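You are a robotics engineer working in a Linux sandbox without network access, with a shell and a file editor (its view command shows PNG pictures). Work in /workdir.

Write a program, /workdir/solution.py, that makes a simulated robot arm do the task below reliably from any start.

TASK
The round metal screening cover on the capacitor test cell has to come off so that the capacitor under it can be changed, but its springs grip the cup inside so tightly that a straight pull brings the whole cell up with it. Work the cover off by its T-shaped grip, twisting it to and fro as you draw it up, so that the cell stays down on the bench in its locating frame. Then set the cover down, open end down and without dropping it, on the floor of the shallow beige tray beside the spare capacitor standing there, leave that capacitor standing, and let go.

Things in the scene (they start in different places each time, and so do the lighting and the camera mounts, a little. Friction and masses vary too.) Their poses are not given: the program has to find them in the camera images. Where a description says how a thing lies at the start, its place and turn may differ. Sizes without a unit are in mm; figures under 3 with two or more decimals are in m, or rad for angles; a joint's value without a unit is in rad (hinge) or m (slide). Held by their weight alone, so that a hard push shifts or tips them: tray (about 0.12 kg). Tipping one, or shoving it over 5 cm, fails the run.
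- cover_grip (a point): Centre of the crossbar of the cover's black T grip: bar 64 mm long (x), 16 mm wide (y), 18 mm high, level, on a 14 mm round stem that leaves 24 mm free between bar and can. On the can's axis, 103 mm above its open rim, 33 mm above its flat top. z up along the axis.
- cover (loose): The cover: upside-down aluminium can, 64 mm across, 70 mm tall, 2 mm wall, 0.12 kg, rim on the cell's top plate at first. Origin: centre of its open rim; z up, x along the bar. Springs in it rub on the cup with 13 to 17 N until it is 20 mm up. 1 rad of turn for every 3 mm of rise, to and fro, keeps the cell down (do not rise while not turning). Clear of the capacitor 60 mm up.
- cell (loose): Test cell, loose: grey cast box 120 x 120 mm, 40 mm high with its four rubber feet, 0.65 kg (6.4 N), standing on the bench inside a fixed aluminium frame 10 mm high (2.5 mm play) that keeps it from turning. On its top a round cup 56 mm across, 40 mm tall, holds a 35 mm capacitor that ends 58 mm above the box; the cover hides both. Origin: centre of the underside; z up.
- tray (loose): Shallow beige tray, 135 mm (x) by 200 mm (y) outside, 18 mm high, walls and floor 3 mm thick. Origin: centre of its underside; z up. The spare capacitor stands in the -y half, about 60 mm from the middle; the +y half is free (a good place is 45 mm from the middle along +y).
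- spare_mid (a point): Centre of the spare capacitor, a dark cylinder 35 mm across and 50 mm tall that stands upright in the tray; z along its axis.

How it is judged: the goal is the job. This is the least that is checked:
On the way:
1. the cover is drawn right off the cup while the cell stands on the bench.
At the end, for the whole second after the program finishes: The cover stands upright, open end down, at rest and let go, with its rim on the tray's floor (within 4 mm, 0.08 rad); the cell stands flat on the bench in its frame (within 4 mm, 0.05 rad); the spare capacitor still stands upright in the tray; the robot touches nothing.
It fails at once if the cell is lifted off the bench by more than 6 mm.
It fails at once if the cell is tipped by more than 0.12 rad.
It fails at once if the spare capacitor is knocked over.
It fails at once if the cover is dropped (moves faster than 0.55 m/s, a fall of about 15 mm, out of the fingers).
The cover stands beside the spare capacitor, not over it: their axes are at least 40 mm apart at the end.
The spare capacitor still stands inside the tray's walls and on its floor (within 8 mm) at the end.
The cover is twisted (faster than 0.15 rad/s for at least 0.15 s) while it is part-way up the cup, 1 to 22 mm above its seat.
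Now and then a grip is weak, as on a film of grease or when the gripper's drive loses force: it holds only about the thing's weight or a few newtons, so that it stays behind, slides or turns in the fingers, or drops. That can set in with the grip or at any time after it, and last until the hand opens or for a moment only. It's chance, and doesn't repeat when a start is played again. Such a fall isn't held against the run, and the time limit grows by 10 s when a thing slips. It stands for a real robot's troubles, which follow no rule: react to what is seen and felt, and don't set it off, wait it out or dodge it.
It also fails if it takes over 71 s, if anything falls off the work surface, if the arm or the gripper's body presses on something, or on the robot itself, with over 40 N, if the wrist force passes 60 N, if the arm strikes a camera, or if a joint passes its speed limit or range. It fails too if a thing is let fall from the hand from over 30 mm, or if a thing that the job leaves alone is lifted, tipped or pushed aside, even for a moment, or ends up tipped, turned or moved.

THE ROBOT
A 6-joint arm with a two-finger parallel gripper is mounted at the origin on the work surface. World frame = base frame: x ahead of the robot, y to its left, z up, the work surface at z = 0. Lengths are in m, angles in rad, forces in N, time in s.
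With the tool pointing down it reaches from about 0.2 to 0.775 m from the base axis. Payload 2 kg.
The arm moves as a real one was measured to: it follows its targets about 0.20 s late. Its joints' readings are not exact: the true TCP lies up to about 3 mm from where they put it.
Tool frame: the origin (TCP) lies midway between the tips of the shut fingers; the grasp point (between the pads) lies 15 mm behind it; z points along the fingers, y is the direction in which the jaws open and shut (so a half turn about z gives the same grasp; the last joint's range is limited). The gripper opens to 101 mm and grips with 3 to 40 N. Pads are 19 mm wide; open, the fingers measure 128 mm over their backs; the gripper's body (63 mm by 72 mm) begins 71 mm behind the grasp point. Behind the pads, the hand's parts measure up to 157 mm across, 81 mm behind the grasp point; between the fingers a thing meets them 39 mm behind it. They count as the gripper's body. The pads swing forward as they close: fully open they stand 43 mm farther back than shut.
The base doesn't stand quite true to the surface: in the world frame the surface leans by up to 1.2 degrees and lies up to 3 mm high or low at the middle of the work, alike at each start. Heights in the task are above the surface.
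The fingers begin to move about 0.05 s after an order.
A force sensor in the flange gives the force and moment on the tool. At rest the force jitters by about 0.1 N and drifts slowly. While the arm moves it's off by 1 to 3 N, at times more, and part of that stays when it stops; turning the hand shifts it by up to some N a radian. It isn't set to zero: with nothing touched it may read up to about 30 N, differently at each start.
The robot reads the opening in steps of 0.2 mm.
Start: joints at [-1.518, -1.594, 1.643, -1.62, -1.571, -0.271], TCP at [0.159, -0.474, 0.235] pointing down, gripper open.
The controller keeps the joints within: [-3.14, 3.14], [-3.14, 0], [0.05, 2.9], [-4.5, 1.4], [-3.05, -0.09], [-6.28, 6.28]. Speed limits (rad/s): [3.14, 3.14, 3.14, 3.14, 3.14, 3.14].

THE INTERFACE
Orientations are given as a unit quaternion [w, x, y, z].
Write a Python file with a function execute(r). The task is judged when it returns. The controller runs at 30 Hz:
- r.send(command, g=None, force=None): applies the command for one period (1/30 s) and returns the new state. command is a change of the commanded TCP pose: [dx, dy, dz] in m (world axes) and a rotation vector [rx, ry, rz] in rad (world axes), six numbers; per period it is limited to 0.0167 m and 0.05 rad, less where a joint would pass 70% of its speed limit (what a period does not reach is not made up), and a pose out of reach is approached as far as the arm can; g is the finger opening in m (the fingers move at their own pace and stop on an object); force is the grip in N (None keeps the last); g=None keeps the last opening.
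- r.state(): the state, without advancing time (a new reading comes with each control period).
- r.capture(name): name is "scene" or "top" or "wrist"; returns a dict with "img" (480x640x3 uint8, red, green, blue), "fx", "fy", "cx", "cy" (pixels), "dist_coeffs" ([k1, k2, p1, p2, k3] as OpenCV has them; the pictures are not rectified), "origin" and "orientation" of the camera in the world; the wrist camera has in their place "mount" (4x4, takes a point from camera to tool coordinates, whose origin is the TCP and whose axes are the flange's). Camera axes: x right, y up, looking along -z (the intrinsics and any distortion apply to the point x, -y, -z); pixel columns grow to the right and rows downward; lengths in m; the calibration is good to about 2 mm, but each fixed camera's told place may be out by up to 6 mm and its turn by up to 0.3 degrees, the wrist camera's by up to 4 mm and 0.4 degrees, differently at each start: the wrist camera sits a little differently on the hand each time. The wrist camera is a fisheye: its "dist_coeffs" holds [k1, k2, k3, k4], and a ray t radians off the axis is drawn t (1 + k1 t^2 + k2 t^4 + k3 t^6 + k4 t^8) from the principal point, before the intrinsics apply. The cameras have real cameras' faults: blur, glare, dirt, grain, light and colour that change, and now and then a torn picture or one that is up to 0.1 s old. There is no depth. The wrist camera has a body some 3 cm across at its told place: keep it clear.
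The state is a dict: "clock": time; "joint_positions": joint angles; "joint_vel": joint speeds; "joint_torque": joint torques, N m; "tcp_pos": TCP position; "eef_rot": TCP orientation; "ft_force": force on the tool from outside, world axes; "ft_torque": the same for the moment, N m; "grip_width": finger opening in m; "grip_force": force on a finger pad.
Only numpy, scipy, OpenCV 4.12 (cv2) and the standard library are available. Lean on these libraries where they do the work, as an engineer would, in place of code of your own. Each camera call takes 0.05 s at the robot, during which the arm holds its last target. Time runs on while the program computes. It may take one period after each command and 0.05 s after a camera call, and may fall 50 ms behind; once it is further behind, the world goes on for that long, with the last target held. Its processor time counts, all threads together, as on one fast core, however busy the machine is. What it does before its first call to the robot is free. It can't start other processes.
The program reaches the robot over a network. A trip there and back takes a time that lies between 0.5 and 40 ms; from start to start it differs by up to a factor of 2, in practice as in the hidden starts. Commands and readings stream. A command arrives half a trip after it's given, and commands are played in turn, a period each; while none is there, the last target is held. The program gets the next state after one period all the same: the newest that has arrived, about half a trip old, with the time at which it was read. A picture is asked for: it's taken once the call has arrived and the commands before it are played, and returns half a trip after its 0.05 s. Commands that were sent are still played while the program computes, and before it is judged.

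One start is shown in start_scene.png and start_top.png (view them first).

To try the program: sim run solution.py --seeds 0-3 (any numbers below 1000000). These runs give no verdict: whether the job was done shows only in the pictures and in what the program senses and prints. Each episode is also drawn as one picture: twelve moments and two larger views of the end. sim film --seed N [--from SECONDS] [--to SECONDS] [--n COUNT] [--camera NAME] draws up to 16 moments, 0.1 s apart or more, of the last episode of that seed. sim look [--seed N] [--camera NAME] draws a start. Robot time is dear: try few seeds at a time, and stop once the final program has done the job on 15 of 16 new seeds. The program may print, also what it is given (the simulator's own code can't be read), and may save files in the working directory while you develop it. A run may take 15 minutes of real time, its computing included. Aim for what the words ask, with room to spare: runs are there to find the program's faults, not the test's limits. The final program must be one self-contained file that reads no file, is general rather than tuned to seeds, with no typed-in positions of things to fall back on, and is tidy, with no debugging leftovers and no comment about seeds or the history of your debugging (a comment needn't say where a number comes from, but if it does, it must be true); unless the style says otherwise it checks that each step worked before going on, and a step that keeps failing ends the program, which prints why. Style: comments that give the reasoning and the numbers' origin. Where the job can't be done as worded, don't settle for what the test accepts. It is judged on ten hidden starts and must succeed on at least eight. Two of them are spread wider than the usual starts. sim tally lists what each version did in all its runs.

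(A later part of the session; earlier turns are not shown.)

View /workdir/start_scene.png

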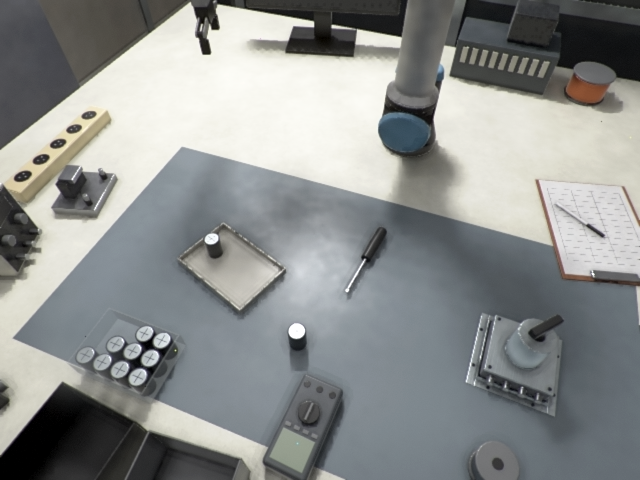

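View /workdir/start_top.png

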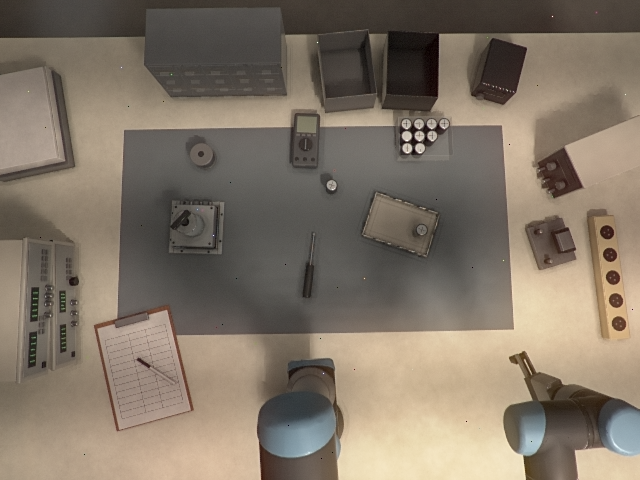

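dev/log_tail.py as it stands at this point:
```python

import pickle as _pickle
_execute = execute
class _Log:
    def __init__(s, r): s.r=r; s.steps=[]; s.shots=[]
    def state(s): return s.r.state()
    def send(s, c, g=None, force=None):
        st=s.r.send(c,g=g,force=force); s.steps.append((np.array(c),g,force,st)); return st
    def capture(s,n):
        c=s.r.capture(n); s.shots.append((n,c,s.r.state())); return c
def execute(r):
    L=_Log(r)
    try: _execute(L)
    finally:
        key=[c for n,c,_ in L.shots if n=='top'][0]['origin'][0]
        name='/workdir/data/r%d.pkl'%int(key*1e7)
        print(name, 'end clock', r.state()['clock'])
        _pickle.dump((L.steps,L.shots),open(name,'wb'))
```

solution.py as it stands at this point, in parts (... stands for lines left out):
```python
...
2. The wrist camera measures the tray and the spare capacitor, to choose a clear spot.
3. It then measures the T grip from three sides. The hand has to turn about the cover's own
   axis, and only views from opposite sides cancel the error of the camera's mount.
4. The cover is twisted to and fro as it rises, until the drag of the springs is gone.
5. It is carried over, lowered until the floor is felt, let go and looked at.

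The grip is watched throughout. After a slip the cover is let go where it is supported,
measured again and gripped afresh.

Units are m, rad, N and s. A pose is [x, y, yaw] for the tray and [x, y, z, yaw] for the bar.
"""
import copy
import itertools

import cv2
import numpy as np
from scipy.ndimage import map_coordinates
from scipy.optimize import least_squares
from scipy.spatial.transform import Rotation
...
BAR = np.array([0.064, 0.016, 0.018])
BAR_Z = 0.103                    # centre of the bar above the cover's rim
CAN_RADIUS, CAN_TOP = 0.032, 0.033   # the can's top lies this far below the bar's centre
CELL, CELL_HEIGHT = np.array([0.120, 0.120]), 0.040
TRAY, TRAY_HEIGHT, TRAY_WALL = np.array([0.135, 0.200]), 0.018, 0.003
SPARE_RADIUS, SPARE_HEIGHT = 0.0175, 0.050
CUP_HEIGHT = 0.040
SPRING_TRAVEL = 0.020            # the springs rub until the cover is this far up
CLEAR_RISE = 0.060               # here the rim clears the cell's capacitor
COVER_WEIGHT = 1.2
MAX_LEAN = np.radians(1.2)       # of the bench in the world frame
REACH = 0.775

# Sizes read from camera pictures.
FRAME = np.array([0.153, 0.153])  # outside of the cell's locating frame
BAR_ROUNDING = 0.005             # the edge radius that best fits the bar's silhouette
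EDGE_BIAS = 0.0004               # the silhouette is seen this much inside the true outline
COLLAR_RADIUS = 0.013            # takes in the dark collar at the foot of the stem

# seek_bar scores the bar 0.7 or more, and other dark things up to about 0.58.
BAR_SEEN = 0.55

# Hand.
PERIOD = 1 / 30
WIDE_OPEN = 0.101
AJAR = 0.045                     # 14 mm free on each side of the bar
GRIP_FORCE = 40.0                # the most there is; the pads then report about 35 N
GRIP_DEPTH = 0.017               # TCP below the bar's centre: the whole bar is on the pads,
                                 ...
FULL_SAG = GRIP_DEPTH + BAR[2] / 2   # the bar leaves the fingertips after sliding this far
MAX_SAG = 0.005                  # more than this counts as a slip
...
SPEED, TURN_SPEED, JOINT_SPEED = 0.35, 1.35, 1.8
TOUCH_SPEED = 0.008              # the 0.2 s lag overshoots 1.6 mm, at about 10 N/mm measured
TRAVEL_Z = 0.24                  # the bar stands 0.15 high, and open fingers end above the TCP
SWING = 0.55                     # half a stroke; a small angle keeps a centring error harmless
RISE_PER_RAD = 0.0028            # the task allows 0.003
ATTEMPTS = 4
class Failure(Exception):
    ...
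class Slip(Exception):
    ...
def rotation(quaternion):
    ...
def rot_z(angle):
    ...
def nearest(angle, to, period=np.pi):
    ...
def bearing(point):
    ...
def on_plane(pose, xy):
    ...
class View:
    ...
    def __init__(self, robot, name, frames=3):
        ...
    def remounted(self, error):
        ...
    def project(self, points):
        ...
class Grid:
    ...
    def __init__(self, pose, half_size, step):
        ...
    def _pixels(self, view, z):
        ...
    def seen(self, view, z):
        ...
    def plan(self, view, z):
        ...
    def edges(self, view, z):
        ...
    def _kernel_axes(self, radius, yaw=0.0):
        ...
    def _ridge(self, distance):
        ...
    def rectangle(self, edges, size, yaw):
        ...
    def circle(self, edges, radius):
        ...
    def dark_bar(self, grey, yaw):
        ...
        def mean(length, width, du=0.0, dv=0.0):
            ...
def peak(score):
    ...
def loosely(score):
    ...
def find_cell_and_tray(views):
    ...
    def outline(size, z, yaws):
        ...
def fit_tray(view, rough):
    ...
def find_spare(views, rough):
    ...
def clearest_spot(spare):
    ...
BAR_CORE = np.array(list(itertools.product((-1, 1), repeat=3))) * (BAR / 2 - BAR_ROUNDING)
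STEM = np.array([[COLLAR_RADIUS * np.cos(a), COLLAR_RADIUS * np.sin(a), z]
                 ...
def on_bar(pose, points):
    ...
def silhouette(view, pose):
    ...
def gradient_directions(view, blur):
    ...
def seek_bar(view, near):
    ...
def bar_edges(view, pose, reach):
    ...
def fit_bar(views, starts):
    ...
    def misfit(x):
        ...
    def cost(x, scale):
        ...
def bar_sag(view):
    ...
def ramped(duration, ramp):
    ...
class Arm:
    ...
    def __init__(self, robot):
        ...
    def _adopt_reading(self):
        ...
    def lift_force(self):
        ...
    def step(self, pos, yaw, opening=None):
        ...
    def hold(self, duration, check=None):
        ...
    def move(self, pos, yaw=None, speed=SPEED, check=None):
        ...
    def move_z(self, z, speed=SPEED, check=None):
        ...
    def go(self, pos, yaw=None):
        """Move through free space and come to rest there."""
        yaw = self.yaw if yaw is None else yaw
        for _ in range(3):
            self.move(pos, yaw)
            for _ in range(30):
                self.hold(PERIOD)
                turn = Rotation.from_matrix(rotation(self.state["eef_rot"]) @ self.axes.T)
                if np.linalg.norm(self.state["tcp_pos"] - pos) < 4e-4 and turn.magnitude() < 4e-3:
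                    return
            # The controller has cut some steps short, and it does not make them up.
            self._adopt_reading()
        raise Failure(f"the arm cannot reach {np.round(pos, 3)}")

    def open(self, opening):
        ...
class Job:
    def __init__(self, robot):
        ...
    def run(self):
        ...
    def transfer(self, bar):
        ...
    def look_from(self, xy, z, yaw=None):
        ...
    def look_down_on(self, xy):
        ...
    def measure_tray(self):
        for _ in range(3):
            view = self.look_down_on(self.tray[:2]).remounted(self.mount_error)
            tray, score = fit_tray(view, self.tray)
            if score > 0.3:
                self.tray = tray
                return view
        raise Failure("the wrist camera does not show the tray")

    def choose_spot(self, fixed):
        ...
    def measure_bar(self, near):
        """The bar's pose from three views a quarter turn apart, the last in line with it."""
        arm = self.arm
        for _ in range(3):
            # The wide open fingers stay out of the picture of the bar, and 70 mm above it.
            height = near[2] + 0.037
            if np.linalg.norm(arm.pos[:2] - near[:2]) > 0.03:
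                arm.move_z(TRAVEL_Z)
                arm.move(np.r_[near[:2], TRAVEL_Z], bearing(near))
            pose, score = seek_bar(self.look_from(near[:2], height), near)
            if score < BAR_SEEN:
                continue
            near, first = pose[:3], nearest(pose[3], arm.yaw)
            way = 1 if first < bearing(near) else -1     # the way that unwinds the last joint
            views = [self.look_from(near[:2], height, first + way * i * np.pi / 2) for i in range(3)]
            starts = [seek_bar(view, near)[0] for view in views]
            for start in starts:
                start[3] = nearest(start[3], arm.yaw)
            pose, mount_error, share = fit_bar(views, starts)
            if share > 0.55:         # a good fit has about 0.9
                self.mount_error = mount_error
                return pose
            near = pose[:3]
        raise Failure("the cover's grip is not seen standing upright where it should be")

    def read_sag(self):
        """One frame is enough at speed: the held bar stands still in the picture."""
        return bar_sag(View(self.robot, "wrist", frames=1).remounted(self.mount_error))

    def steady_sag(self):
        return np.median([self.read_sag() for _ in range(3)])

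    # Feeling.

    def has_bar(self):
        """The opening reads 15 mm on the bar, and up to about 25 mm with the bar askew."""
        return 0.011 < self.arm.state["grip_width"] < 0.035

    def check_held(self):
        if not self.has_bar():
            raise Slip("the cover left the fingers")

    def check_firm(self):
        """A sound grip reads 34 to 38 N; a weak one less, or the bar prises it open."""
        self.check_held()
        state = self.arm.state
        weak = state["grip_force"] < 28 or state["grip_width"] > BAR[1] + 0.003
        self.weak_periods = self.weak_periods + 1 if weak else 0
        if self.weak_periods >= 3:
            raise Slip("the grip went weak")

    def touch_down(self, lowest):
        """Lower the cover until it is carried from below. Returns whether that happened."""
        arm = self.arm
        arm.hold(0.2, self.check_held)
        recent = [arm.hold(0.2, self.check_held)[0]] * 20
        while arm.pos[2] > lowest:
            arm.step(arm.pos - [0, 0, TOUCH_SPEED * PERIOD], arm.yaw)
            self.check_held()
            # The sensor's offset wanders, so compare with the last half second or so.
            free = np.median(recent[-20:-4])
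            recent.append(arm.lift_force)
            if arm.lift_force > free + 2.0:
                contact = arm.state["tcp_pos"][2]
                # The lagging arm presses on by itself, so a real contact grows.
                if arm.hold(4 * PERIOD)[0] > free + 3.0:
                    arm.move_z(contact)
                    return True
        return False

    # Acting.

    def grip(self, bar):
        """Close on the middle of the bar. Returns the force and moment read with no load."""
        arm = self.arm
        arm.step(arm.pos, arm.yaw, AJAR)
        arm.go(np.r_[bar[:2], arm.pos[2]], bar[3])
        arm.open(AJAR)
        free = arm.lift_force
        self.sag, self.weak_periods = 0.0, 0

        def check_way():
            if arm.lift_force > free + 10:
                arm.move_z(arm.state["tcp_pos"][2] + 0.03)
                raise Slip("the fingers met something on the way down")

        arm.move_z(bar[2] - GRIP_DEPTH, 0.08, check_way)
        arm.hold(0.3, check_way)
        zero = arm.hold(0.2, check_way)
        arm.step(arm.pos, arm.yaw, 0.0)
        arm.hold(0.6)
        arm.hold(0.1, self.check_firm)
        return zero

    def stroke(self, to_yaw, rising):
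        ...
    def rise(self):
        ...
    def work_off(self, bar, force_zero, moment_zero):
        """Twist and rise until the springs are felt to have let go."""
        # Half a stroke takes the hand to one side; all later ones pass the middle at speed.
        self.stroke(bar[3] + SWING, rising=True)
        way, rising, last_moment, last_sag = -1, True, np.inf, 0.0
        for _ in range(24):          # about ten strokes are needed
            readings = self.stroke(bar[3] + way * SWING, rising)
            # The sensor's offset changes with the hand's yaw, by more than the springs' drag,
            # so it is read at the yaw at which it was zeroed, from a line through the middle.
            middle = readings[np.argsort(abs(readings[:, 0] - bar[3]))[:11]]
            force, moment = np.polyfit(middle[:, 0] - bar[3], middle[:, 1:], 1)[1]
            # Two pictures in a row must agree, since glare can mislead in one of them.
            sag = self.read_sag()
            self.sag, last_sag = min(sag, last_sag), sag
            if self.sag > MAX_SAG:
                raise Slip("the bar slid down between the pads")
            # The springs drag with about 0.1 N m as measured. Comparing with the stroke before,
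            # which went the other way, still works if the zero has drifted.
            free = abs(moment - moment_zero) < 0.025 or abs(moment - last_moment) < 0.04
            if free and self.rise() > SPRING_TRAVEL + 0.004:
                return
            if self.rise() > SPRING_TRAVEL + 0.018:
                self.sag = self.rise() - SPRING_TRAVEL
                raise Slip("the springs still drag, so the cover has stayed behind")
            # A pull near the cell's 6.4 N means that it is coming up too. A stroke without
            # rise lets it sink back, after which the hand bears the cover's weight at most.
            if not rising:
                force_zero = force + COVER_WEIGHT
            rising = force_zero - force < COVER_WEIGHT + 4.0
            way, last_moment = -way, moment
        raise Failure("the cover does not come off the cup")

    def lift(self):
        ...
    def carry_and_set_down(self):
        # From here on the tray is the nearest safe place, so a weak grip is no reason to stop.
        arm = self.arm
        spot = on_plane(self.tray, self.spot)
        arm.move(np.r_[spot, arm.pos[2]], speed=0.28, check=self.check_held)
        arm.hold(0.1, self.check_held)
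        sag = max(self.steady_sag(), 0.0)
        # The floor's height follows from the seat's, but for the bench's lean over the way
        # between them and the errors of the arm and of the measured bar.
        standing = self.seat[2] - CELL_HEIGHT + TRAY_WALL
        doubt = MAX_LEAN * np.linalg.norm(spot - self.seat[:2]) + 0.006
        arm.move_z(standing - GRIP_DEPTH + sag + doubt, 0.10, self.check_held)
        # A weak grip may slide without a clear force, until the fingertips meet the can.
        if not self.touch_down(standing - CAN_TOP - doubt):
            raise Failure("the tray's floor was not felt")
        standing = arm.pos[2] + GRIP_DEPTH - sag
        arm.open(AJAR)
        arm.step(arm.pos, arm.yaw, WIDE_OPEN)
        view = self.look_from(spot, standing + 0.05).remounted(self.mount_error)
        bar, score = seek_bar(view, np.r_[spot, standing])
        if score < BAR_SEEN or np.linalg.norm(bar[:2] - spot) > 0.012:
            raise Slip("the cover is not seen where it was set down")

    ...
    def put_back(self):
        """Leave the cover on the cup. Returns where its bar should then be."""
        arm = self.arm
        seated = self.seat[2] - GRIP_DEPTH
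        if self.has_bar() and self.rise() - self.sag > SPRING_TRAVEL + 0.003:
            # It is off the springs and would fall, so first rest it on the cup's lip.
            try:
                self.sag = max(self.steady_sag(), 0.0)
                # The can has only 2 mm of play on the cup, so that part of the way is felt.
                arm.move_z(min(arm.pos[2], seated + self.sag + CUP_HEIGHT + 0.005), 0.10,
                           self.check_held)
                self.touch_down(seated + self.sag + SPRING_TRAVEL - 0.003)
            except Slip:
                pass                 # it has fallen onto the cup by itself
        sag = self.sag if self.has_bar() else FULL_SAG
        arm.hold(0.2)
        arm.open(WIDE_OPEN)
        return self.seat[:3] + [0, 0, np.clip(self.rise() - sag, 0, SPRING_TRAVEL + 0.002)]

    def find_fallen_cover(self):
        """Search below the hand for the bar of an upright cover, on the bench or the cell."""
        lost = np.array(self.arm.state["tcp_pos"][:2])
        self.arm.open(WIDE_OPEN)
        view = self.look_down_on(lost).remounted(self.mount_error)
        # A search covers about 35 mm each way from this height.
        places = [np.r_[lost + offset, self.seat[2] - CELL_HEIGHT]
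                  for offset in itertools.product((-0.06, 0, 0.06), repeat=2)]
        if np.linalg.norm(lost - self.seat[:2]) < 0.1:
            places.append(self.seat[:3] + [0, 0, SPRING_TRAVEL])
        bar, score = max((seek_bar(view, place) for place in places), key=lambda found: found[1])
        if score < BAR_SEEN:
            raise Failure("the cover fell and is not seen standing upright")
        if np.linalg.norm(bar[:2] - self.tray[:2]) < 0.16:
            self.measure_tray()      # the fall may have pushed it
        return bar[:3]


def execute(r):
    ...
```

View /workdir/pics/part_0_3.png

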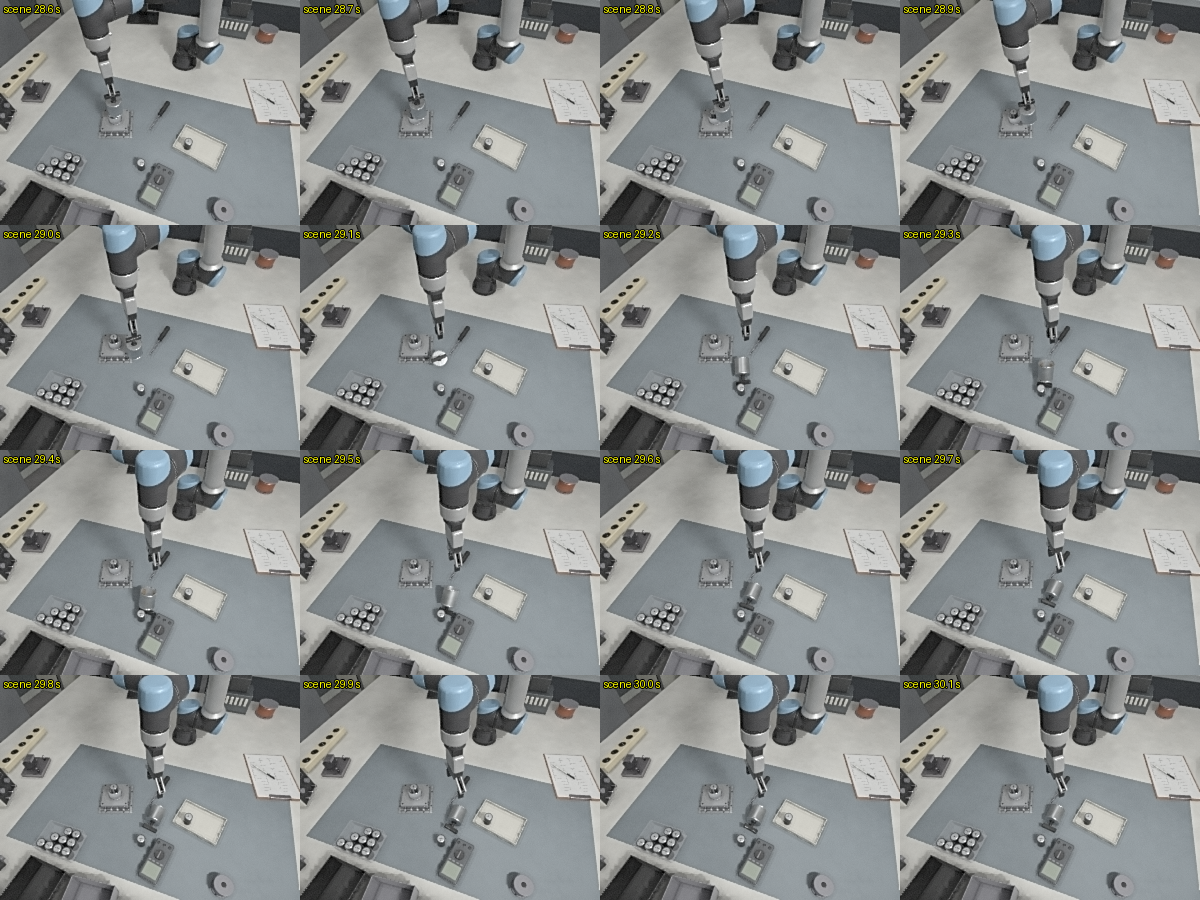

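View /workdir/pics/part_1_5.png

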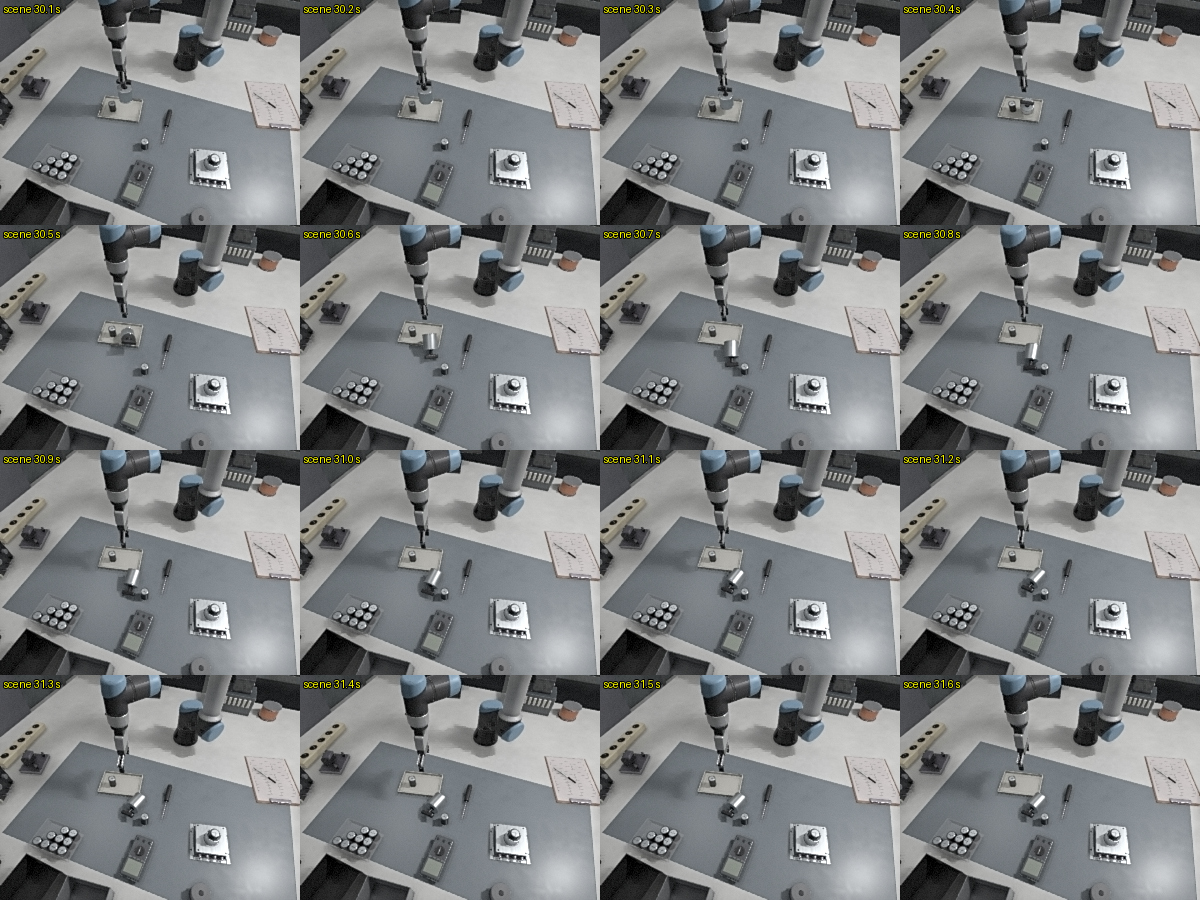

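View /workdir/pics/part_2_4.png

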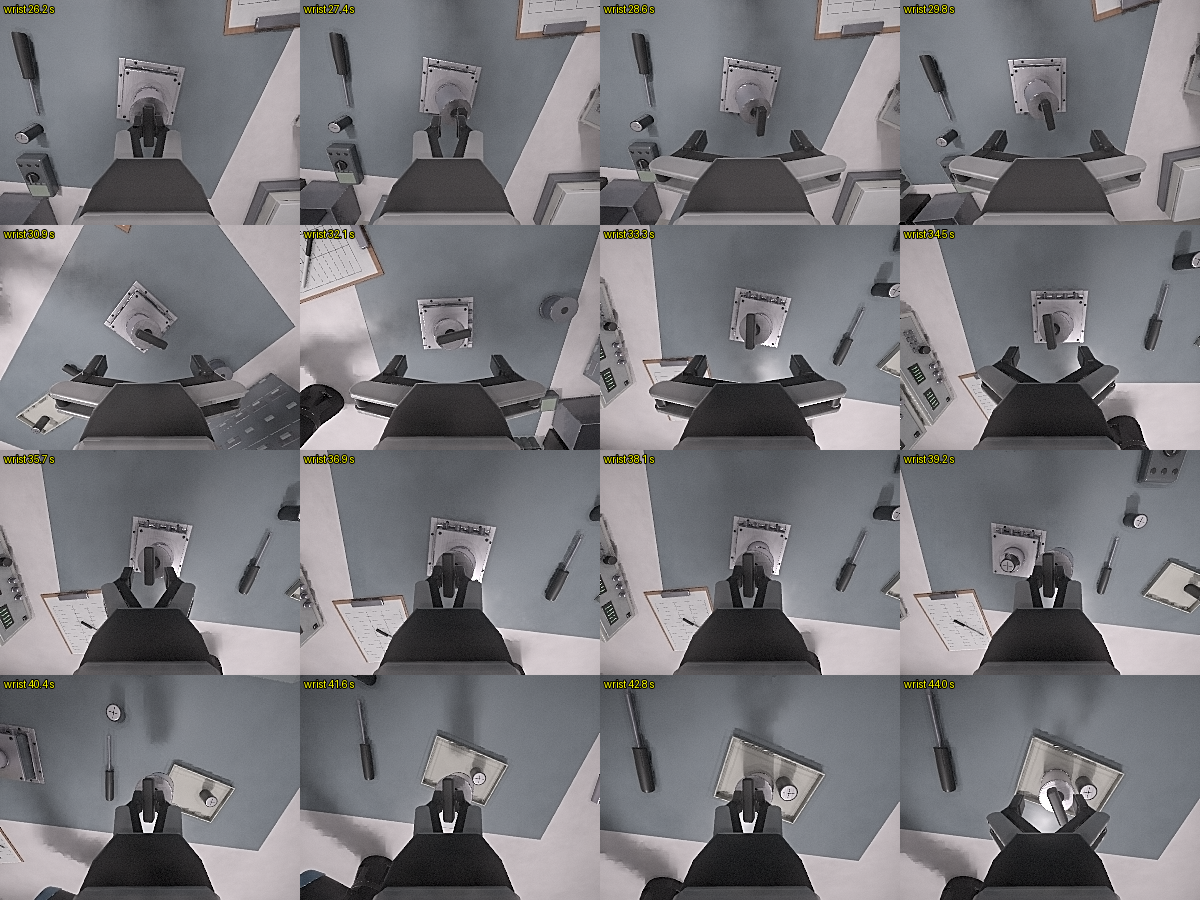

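```bash
cd /workdir; python3 - <<'E'
s=open('solution.py').read()
def rep(a,b):
    global s
    assert s.count(a)==1,(a,s.count(a)); s=s.replace(a,b)
rep('''# seek_bar scores the bar 0.7 or more, and other dark things up to about 0.58.
BAR_SEEN = 0.55
''','''# seek_bar scores an upright bar about 0.7 to 0.9, and other dark things up to about 0.6.
BAR_SEEN = 0.65
''')
old=s[s.index("        arm = self.arm\n        for _ in range(3):\n            # The wide open"):s.index("    def read_sag")]
rep(old,'''        arm = self.arm
        # The wide open fingers stay out of the picture of the bar, and 70 mm above it.
        height = near[2] + 0.037
        if np.linalg.norm(arm.pos[:2] - near[:2]) > 0.03:
            arm.move_z(TRAVEL_Z)
            arm.move(np.r_[near[:2], TRAVEL_Z], bearing(near))
        for _ in range(2):           # the second round sees it in other light, and better centred
            pose = seek_bar(self.look_from(near[:2], height), near)[0]
            near, first = pose[:3], nearest(pose[3], arm.yaw)
            way = 1 if first < bearing(near) else -1     # the way that unwinds the last joint
            views = [self.look_from(near[:2], height, first + way * i * np.pi / 2) for i in range(3)]
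            starts, scores = zip(*(seek_bar(view, near) for view in views))
            if np.mean(scores) < BAR_SEEN:
                continue
            for start in starts:
                start[3] = nearest(start[3], arm.yaw)
            pose, mount_error, share = fit_bar(views, starts)
            # An upright bar fits with a share of 0.9 or more, and a leaning one with about 0.6.
            # A height far from the expected one means that some other dark thing was fitted.
            if share > 0.55 and abs(pose[2] - near[2]) < 0.025:
                self.mount_error = mount_error
                return pose
        raise Failure("the cover's grip is not seen standing upright where it should be")

''')
rep('''                arm.move_z(arm.state["tcp_pos"][2] + 0.03)
''','''                arm.step(arm.pos + [0, 0, 0.015], arm.yaw)   # takes back what the arm lags by
                arm.move_z(arm.pos[2] + 0.02)
''')
rep("arm.move_z(bar[2] - GRIP_DEPTH, 0.08, check_way)","arm.move_z(bar[2] - GRIP_DEPTH, 0.06, check_way)")
rep('''        arm.step(arm.pos, arm.yaw, 0.0)
        arm.hold(0.6)
        arm.hold(0.1, self.check_firm)
        return zero
''','''        for _ in range(3):
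            arm.step(arm.pos, arm.yaw, 0.0)
            arm.hold(0.7)            # closing takes about 0.4 s
            if self.has_bar() and self.is_firm():
                return zero
            # Nothing has moved yet, so the fingers can close again in the same place.
            print(f"At {arm.state['clock']:.1f} s the grip did not take; closing again.")
            arm.open(AJAR)
        raise Slip("the grip did not take")
''')
rep('''    def check_firm(self):
        """A sound grip reads 34 to 38 N; a weak one less, or the bar prises it open."""
        self.check_held()
        state = self.arm.state
        weak = state["grip_force"] < 28 or state["grip_width"] > BAR[1] + 0.003
        self.weak_periods = self.weak_periods + 1 if weak else 0
''','''    def check_firm(self):
        self.check_held()
        self.weak_periods = 0 if self.is_firm() else self.weak_periods + 1
''')
rep('''    def check_held(self):''','''    def is_firm(self):
        """A sound grip reads 34 to 38 N; a weak one less, or the bar prises it open."""
        return self.arm.state["grip_force"] > 28 and self.arm.state["grip_width"] < BAR[1] + 0.003

    def check_held(self):''')
rep("self.rise() - self.sag > SPRING_TRAVEL + 0.003:","self.rise() - self.sag > LIP_RISE + 0.003:")
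rep("seated + self.sag + SPRING_TRAVEL - 0.003)","seated + self.sag + SPRING_TRAVEL)")
rep("0, SPRING_TRAVEL + 0.002)]","0, LIP_RISE)]")
rep("self.seat[:3] + [0, 0, SPRING_TRAVEL])","self.seat[:3] + [0, 0, LIP_RISE])")
rep("self.rise() > SPRING_TRAVEL + 0.004:","self.rise() > LIP_RISE:")
rep("# Sizes read from camera pictures.\n","# Sizes read from camera pictures.\nLIP_RISE = 0.024                 # a freed cover rests this far up, its springs on the cup's lip\n")
rep("        sag = max(self.steady_sag(), 0.0)\n        # The floor","        sag = max(self.steady_sag(), self.sag, 0.0)\n        # The floor")
rep('''        if score < BAR_SEEN or np.linalg.norm(bar[:2] - spot) > 0.012:''','''        # Only the bar can be at this very place, so a lower score will do.
        if score < BAR_SEEN - 0.1 or np.linalg.norm(bar[:2] - spot) > 0.012:''')
rep("""measured again and gripped afresh.
""","""measured again and gripped afresh. If it has fallen over, the program stops and says so.
""")
open('solution.py','w').write(s)
E
sed -i 's/_pickle.dump((L.steps,L.shots)/_pickle.dump((L.steps,L.shots[:60])/' dev/log_tail.py
sed -n '/^class Job/,$p' solution.py; cat solution.py dev/trace.py dev/inject.py > dev/run.py; sim run dev/run.py --seeds 3
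```

```text
class Job:
    def __init__(self, robot):
        self.robot = robot
        self.arm = Arm(robot)
        self.mount_error = np.zeros(6)
        self.seat = None             # the bar's pose with the cover right down on the cup
        self.tray = None
        self.spot = None             # where the cover is to stand, in the tray's frame
        self.on_cup = True           # whether the cover is still on or straight above the cup
        self.sag = 0.0               # how far the bar has slid down between the pads
        self.weak_periods = 0

    def run(self):
        fixed = [View(self.robot, name) for name in ("top", "scene")]
        cell, self.tray = find_cell_and_tray(fixed)
        self.choose_spot(fixed)
        near = np.r_[cell, CELL_HEIGHT + BAR_Z]
        for _ in range(ATTEMPTS):
            bar = self.measure_bar(near)
            if self.seat is None:
                self.seat = bar
            self.on_cup = np.linalg.norm(bar[:2] - self.seat[:2]) < 0.015
            try:
                self.transfer(bar)
                return
            except Slip as slip:
                print(f"At {self.arm.state['clock']:.1f} s {slip}; gripping afresh.")
                near = self.put_back() if self.on_cup else self.find_fallen_cover()
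        raise Failure(f"the cover slipped in each of {ATTEMPTS} attempts")

    def transfer(self, bar):
        zero = self.grip(bar)
        if self.on_cup:
            self.work_off(bar, *zero)
        self.lift()
        self.carry_and_set_down()

    # Looking.

    def look_from(self, xy, z, yaw=None):
        self.arm.go(np.r_[xy, z], yaw)
        return View(self.robot, "wrist")

    def look_down_on(self, xy):
        """A wrist view from travel height, with the camera on the side away from the base."""
        if self.arm.pos[2] < TRAVEL_Z - 0.01:
            self.arm.move_z(TRAVEL_Z)
        # Stopping 30 mm short puts the place in the middle of the area the hand leaves free.
        radius = min(np.linalg.norm(xy) - 0.03, REACH - 0.04)
        return self.look_from(xy / np.linalg.norm(xy) * radius, TRAVEL_Z, bearing(xy))

    def measure_tray(self):
        for _ in range(3):
            view = self.look_down_on(self.tray[:2]).remounted(self.mount_error)
            tray, score = fit_tray(view, self.tray)
            if score > 0.3:
                self.tray = tray
                return view
        raise Failure("the wrist camera does not show the tray")

    def choose_spot(self, fixed):
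        wrist = self.measure_tray()
        spare, score = find_spare(fixed + [wrist], self.tray)
        if score < 0.35:             # it scores about 0.6, and the bare floor about 0.25
            raise Failure("the spare capacitor is not seen in the tray")
        self.spot, room = clearest_spot(spare)
        if room < 0.006:
            raise Failure("there is no room for the cover beside the spare capacitor")

    def measure_bar(self, near):
        """The bar's pose from three views a quarter turn apart, the last in line with it."""
        arm = self.arm
        # The wide open fingers stay out of the picture of the bar, and 70 mm above it.
        height = near[2] + 0.037
        if np.linalg.norm(arm.pos[:2] - near[:2]) > 0.03:
            arm.move_z(TRAVEL_Z)
            arm.move(np.r_[near[:2], TRAVEL_Z], bearing(near))
        for _ in range(2):           # the second round sees it in other light, and better centred
            pose = seek_bar(self.look_from(near[:2], height), near)[0]
            near, first = pose[:3], nearest(pose[3], arm.yaw)
            way = 1 if first < bearing(near) else -1     # the way that unwinds the last joint
            views = [self.look_from(near[:2], height, first + way * i * np.pi / 2) for i in range(3)]
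            starts, scores = zip(*(seek_bar(view, near) for view in views))
            if np.mean(scores) < BAR_SEEN:
                continue
            for start in starts:
                start[3] = nearest(start[3], arm.yaw)
            pose, mount_error, share = fit_bar(views, starts)
            # An upright bar fits with a share of 0.9 or more, and a leaning one with about 0.6.
            # A height far from the expected one means that some other dark thing was fitted.
            if share > 0.55 and abs(pose[2] - near[2]) < 0.025:
                self.mount_error = mount_error
                return pose
        raise Failure("the cover's grip is not seen standing upright where it should be")

    def read_sag(self):
        """One frame is enough at speed: the held bar stands still in the picture."""
        return bar_sag(View(self.robot, "wrist", frames=1).remounted(self.mount_error))

    def steady_sag(self):
        return np.median([self.read_sag() for _ in range(3)])

    # Feeling.

    def has_bar(self):
        """The opening reads 15 mm on the bar, and up to about 25 mm with the bar askew."""
        return 0.011 < self.arm.state["grip_width"] < 0.035

    def is_firm(self):
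        """A sound grip reads 34 to 38 N; a weak one less, or the bar prises it open."""
        return self.arm.state["grip_force"] > 28 and self.arm.state["grip_width"] < BAR[1] + 0.003

    def check_held(self):
        if not self.has_bar():
            raise Slip("the cover left the fingers")

    def check_firm(self):
        self.check_held()
        self.weak_periods = 0 if self.is_firm() else self.weak_periods + 1
        if self.weak_periods >= 3:
            raise Slip("the grip went weak")

    def touch_down(self, lowest):
        """Lower the cover until it is carried from below. Returns whether that happened."""
        arm = self.arm
        arm.hold(0.2, self.check_held)
        recent = [arm.hold(0.2, self.check_held)[0]] * 20
        while arm.pos[2] > lowest:
            arm.step(arm.pos - [0, 0, TOUCH_SPEED * PERIOD], arm.yaw)
            self.check_held()
            # The sensor's offset wanders, so compare with the last half second or so.
            free = np.median(recent[-20:-4])
            recent.append(arm.lift_force)
            if arm.lift_force > free + 2.0:
                contact = arm.state["tcp_pos"][2]
                # The lagging arm presses on by itself, so a real contact grows.
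                if arm.hold(4 * PERIOD)[0] > free + 3.0:
                    arm.move_z(contact)
                    return True
        return False

    # Acting.

    def grip(self, bar):
        """Close on the middle of the bar. Returns the force and moment read with no load."""
        arm = self.arm
        arm.step(arm.pos, arm.yaw, AJAR)
        arm.go(np.r_[bar[:2], arm.pos[2]], bar[3])
        arm.open(AJAR)
        free = arm.lift_force
        self.sag, self.weak_periods = 0.0, 0

        def check_way():
            if arm.lift_force > free + 10:
                arm.step(arm.pos + [0, 0, 0.015], arm.yaw)   # takes back what the arm lags by
                arm.move_z(arm.pos[2] + 0.02)
                raise Slip("the fingers met something on the way down")

        arm.move_z(bar[2] - GRIP_DEPTH, 0.06, check_way)
        arm.hold(0.3, check_way)
        zero = arm.hold(0.2, check_way)
        for _ in range(3):
            arm.step(arm.pos, arm.yaw, 0.0)
            arm.hold(0.7)            # closing takes about 0.4 s
            if self.has_bar() and self.is_firm():
                return zero
            # Nothing has moved yet, so the fingers can close again in the same place.
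            print(f"At {arm.state['clock']:.1f} s the grip did not take; closing again.")
            arm.open(AJAR)
        raise Slip("the grip did not take")

    def stroke(self, to_yaw, rising):
        """One twist. Returns each period's yaw, upward force and moment about z."""
        arm = self.arm
        pos, from_yaw = arm.pos, arm.yaw
        angle = abs(to_yaw - from_yaw)
        readings = []
        for share in ramped(angle / TURN_SPEED, 5):
            # No rise in the first 0.15 rad, while the cell turns through its play in the
            # frame and the springs do not yet slide, nor as the hand comes to a stop.
            sliding = np.clip(share * angle - 0.15, 0, angle - 0.2)
            arm.step(pos + [0, 0, rising * RISE_PER_RAD * sliding],
                     from_yaw + share * (to_yaw - from_yaw))
            self.check_firm()
            yaw = nearest(bearing(rotation(arm.state["eef_rot"])[:, 0]), arm.yaw, 2 * np.pi)
            readings.append((yaw, arm.lift_force, arm.state["ft_torque"][2]))
        return np.array(readings)

    def rise(self):
        """How far the hand has come up from where it would hold the seated cover."""
        return self.arm.pos[2] + GRIP_DEPTH - self.seat[2]

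    def work_off(self, bar, force_zero, moment_zero):
        """Twist and rise until the springs are felt to have let go."""
        # Half a stroke takes the hand to one side; all later ones pass the middle at speed.
        self.stroke(bar[3] + SWING, rising=True)
        way, rising, last_moment, last_sag = -1, True, np.inf, 0.0
        for _ in range(24):          # about ten strokes are needed
            readings = self.stroke(bar[3] + way * SWING, rising)
            # The sensor's offset changes with the hand's yaw, by more than the springs' drag,
            # so it is read at the yaw at which it was zeroed, from a line through the middle.
            middle = readings[np.argsort(abs(readings[:, 0] - bar[3]))[:11]]
            force, moment = np.polyfit(middle[:, 0] - bar[3], middle[:, 1:], 1)[1]
            # Two pictures in a row must agree, since glare can mislead in one of them.
            sag = self.read_sag()
            self.sag, last_sag = min(sag, last_sag), sag
            if self.sag > MAX_SAG:
                raise Slip("the bar slid down between the pads")
            # The springs drag with about 0.1 N m as measured. Comparing with the stroke before,
            # which went the other way, still works if the zero has drifted.
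            free = abs(moment - moment_zero) < 0.025 or abs(moment - last_moment) < 0.04
            if free and self.rise() > LIP_RISE:
                return
            if self.rise() > SPRING_TRAVEL + 0.018:
                self.sag = self.rise() - SPRING_TRAVEL
                raise Slip("the springs still drag, so the cover has stayed behind")
            # A pull near the cell's 6.4 N means that it is coming up too. A stroke without
            # rise lets it sink back, after which the hand bears the cover's weight at most.
            if not rising:
                force_zero = force + COVER_WEIGHT
            rising = force_zero - force < COVER_WEIGHT + 4.0
            way, last_moment = -way, moment
        raise Failure("the cover does not come off the cup")

    def lift(self):
        """Lift clear of the cell's capacitor, and make sure the cover has come along."""
        self.arm.move_z(self.seat[2] - GRIP_DEPTH + CLEAR_RISE + 0.018, 0.10,
                        self.check_firm if self.on_cup else self.check_held)
        self.arm.hold(0.1, self.check_held)
        self.sag = self.steady_sag()
        if self.on_cup and self.sag > MAX_SAG + 0.003:
            raise Slip("the bar slid down between the pads")
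        self.on_cup = False

    def carry_and_set_down(self):
        # From here on the tray is the nearest safe place, so a weak grip is no reason to stop.
        arm = self.arm
        spot = on_plane(self.tray, self.spot)
        arm.move(np.r_[spot, arm.pos[2]], speed=0.28, check=self.check_held)
        arm.hold(0.1, self.check_held)
        sag = max(self.steady_sag(), self.sag, 0.0)
        # The floor's height follows from the seat's, but for the bench's lean over the way
        # between them and the errors of the arm and of the measured bar.
        standing = self.seat[2] - CELL_HEIGHT + TRAY_WALL
        doubt = MAX_LEAN * np.linalg.norm(spot - self.seat[:2]) + 0.006
        arm.move_z(standing - GRIP_DEPTH + sag + doubt, 0.10, self.check_held)
        # A weak grip may slide without a clear force, until the fingertips meet the can.
        if not self.touch_down(standing - CAN_TOP - doubt):
            raise Failure("the tray's floor was not felt")
        standing = arm.pos[2] + GRIP_DEPTH - sag
        arm.open(AJAR)
        arm.step(arm.pos, arm.yaw, WIDE_OPEN)
        view = self.look_from(spot, standing + 0.05).remounted(self.mount_error)
        bar, score = seek_bar(view, np.r_[spot, standing])
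        # Only the bar can be at this very place, so a lower score will do.
        if score < BAR_SEEN - 0.1 or np.linalg.norm(bar[:2] - spot) > 0.012:
            raise Slip("the cover is not seen where it was set down")

    # Recovering from a slip.

    def put_back(self):
        """Leave the cover on the cup. Returns where its bar should then be."""
        arm = self.arm
        seated = self.seat[2] - GRIP_DEPTH
        if self.has_bar() and self.rise() - self.sag > LIP_RISE + 0.003:
            # It is off the springs and would fall, so first rest it on the cup's lip.
            try:
                self.sag = max(self.steady_sag(), 0.0)
                # The can has only 2 mm of play on the cup, so that part of the way is felt.
                arm.move_z(min(arm.pos[2], seated + self.sag + CUP_HEIGHT + 0.005), 0.10,
                           self.check_held)
                self.touch_down(seated + self.sag + SPRING_TRAVEL)
            except Slip:
                pass                 # it has fallen onto the cup by itself
        sag = self.sag if self.has_bar() else FULL_SAG
        arm.hold(0.2)
        arm.open(WIDE_OPEN)
        return self.seat[:3] + [0, 0, np.clip(self.rise() - sag, 0, LIP_RISE)]

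    def find_fallen_cover(self):
        """Search below the hand for the bar of an upright cover, on the bench or the cell."""
        lost = np.array(self.arm.state["tcp_pos"][:2])
        self.arm.open(WIDE_OPEN)
        view = self.look_down_on(lost).remounted(self.mount_error)
        # A search covers about 35 mm each way from this height.
        places = [np.r_[lost + offset, self.seat[2] - CELL_HEIGHT]
                  for offset in itertools.product((-0.06, 0, 0.06), repeat=2)]
        if np.linalg.norm(lost - self.seat[:2]) < 0.1:
            places.append(self.seat[:3] + [0, 0, LIP_RISE])
        bar, score = max((seek_bar(view, place) for place in places), key=lambda found: found[1])
        if score < BAR_SEEN:
            raise Failure("the cover fell and is not seen standing upright")
        if np.linalg.norm(bar[:2] - self.tray[:2]) < 0.16:
            self.measure_tray()      # the fall may have pushed it
        return bar[:3]


def execute(r):
    try:
        Job(r).run()
        print("Done: the cover stands in the tray.")
    except Failure as failure:
        print(f"Stopped: {failure}.")
seed 3: ran (34.47 s, 1.35 s of it while the program computed)
  peaks (forces smoothed over 0.04 s; joint_speed as a share of its limit): {'wrist_N': 14.96, 'joint_speed': 0.43}
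  printed:
        clearest_spot (array([ 0.002, -0.034]), np.float64(0.03))
    4.2 choose_spot None z=0.2400
        seek_bar (array([ 0.546, -0.206,  0.143,  1.676]), 0.85)
        seek_bar (array([ 0.549, -0.205,  0.143,  1.676]), 0.83)
        seek_bar (array([ 0.545, -0.21 ,  0.143,  1.728]), 0.7)
        seek_bar (array([ 0.55 , -0.213,  0.143,  1.676]), 0.87)
        fit_bar 0.96
    12.8 measure_bar [ 0.5493 -0.2086  0.1521  1.6848] z=0.1800
    16.2 grip [ 0.6588 -0.0082] z=0.1351
    27.0 work_off None z=0.1612
    27.9 steady_sag 0.001 z=0.2131
    inject drop_mid
    At 29.0 s the cover left the fingers; gripping afresh.
        seek_bar (array([ 0.537, -0.133,  0.112,  0.367]), 0.42)
        seek_bar (array([ 0.49 , -0.034,  0.112,  2.88 ]), 0.6)
        seek_bar (array([ 0.49 , -0.035,  0.112,  2.827]), 0.57)
        seek_bar (array([ 0.61 , -0.139,  0.112,  1.885]), 0.62)
        seek_bar (array([ 0.591, -0.046,  0.112,  0.   ]), 0.55)
        seek_bar (array([0.569, 0.043, 0.112, 2.932]), 0.57)
        seek_bar (array([ 0.609, -0.139,  0.112,  1.937]), 0.6)
        seek_bar (array([ 0.643, -0.034,  0.112,  1.518]), 0.52)
        seek_bar (array([ 0.642, -0.033,  0.112,  1.466]), 0.55)
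    Stopped: the cover fell and is not seen standing upright.
seed 3 drawn, picture: /workdir/pics/film_28_3.png
1 run
```

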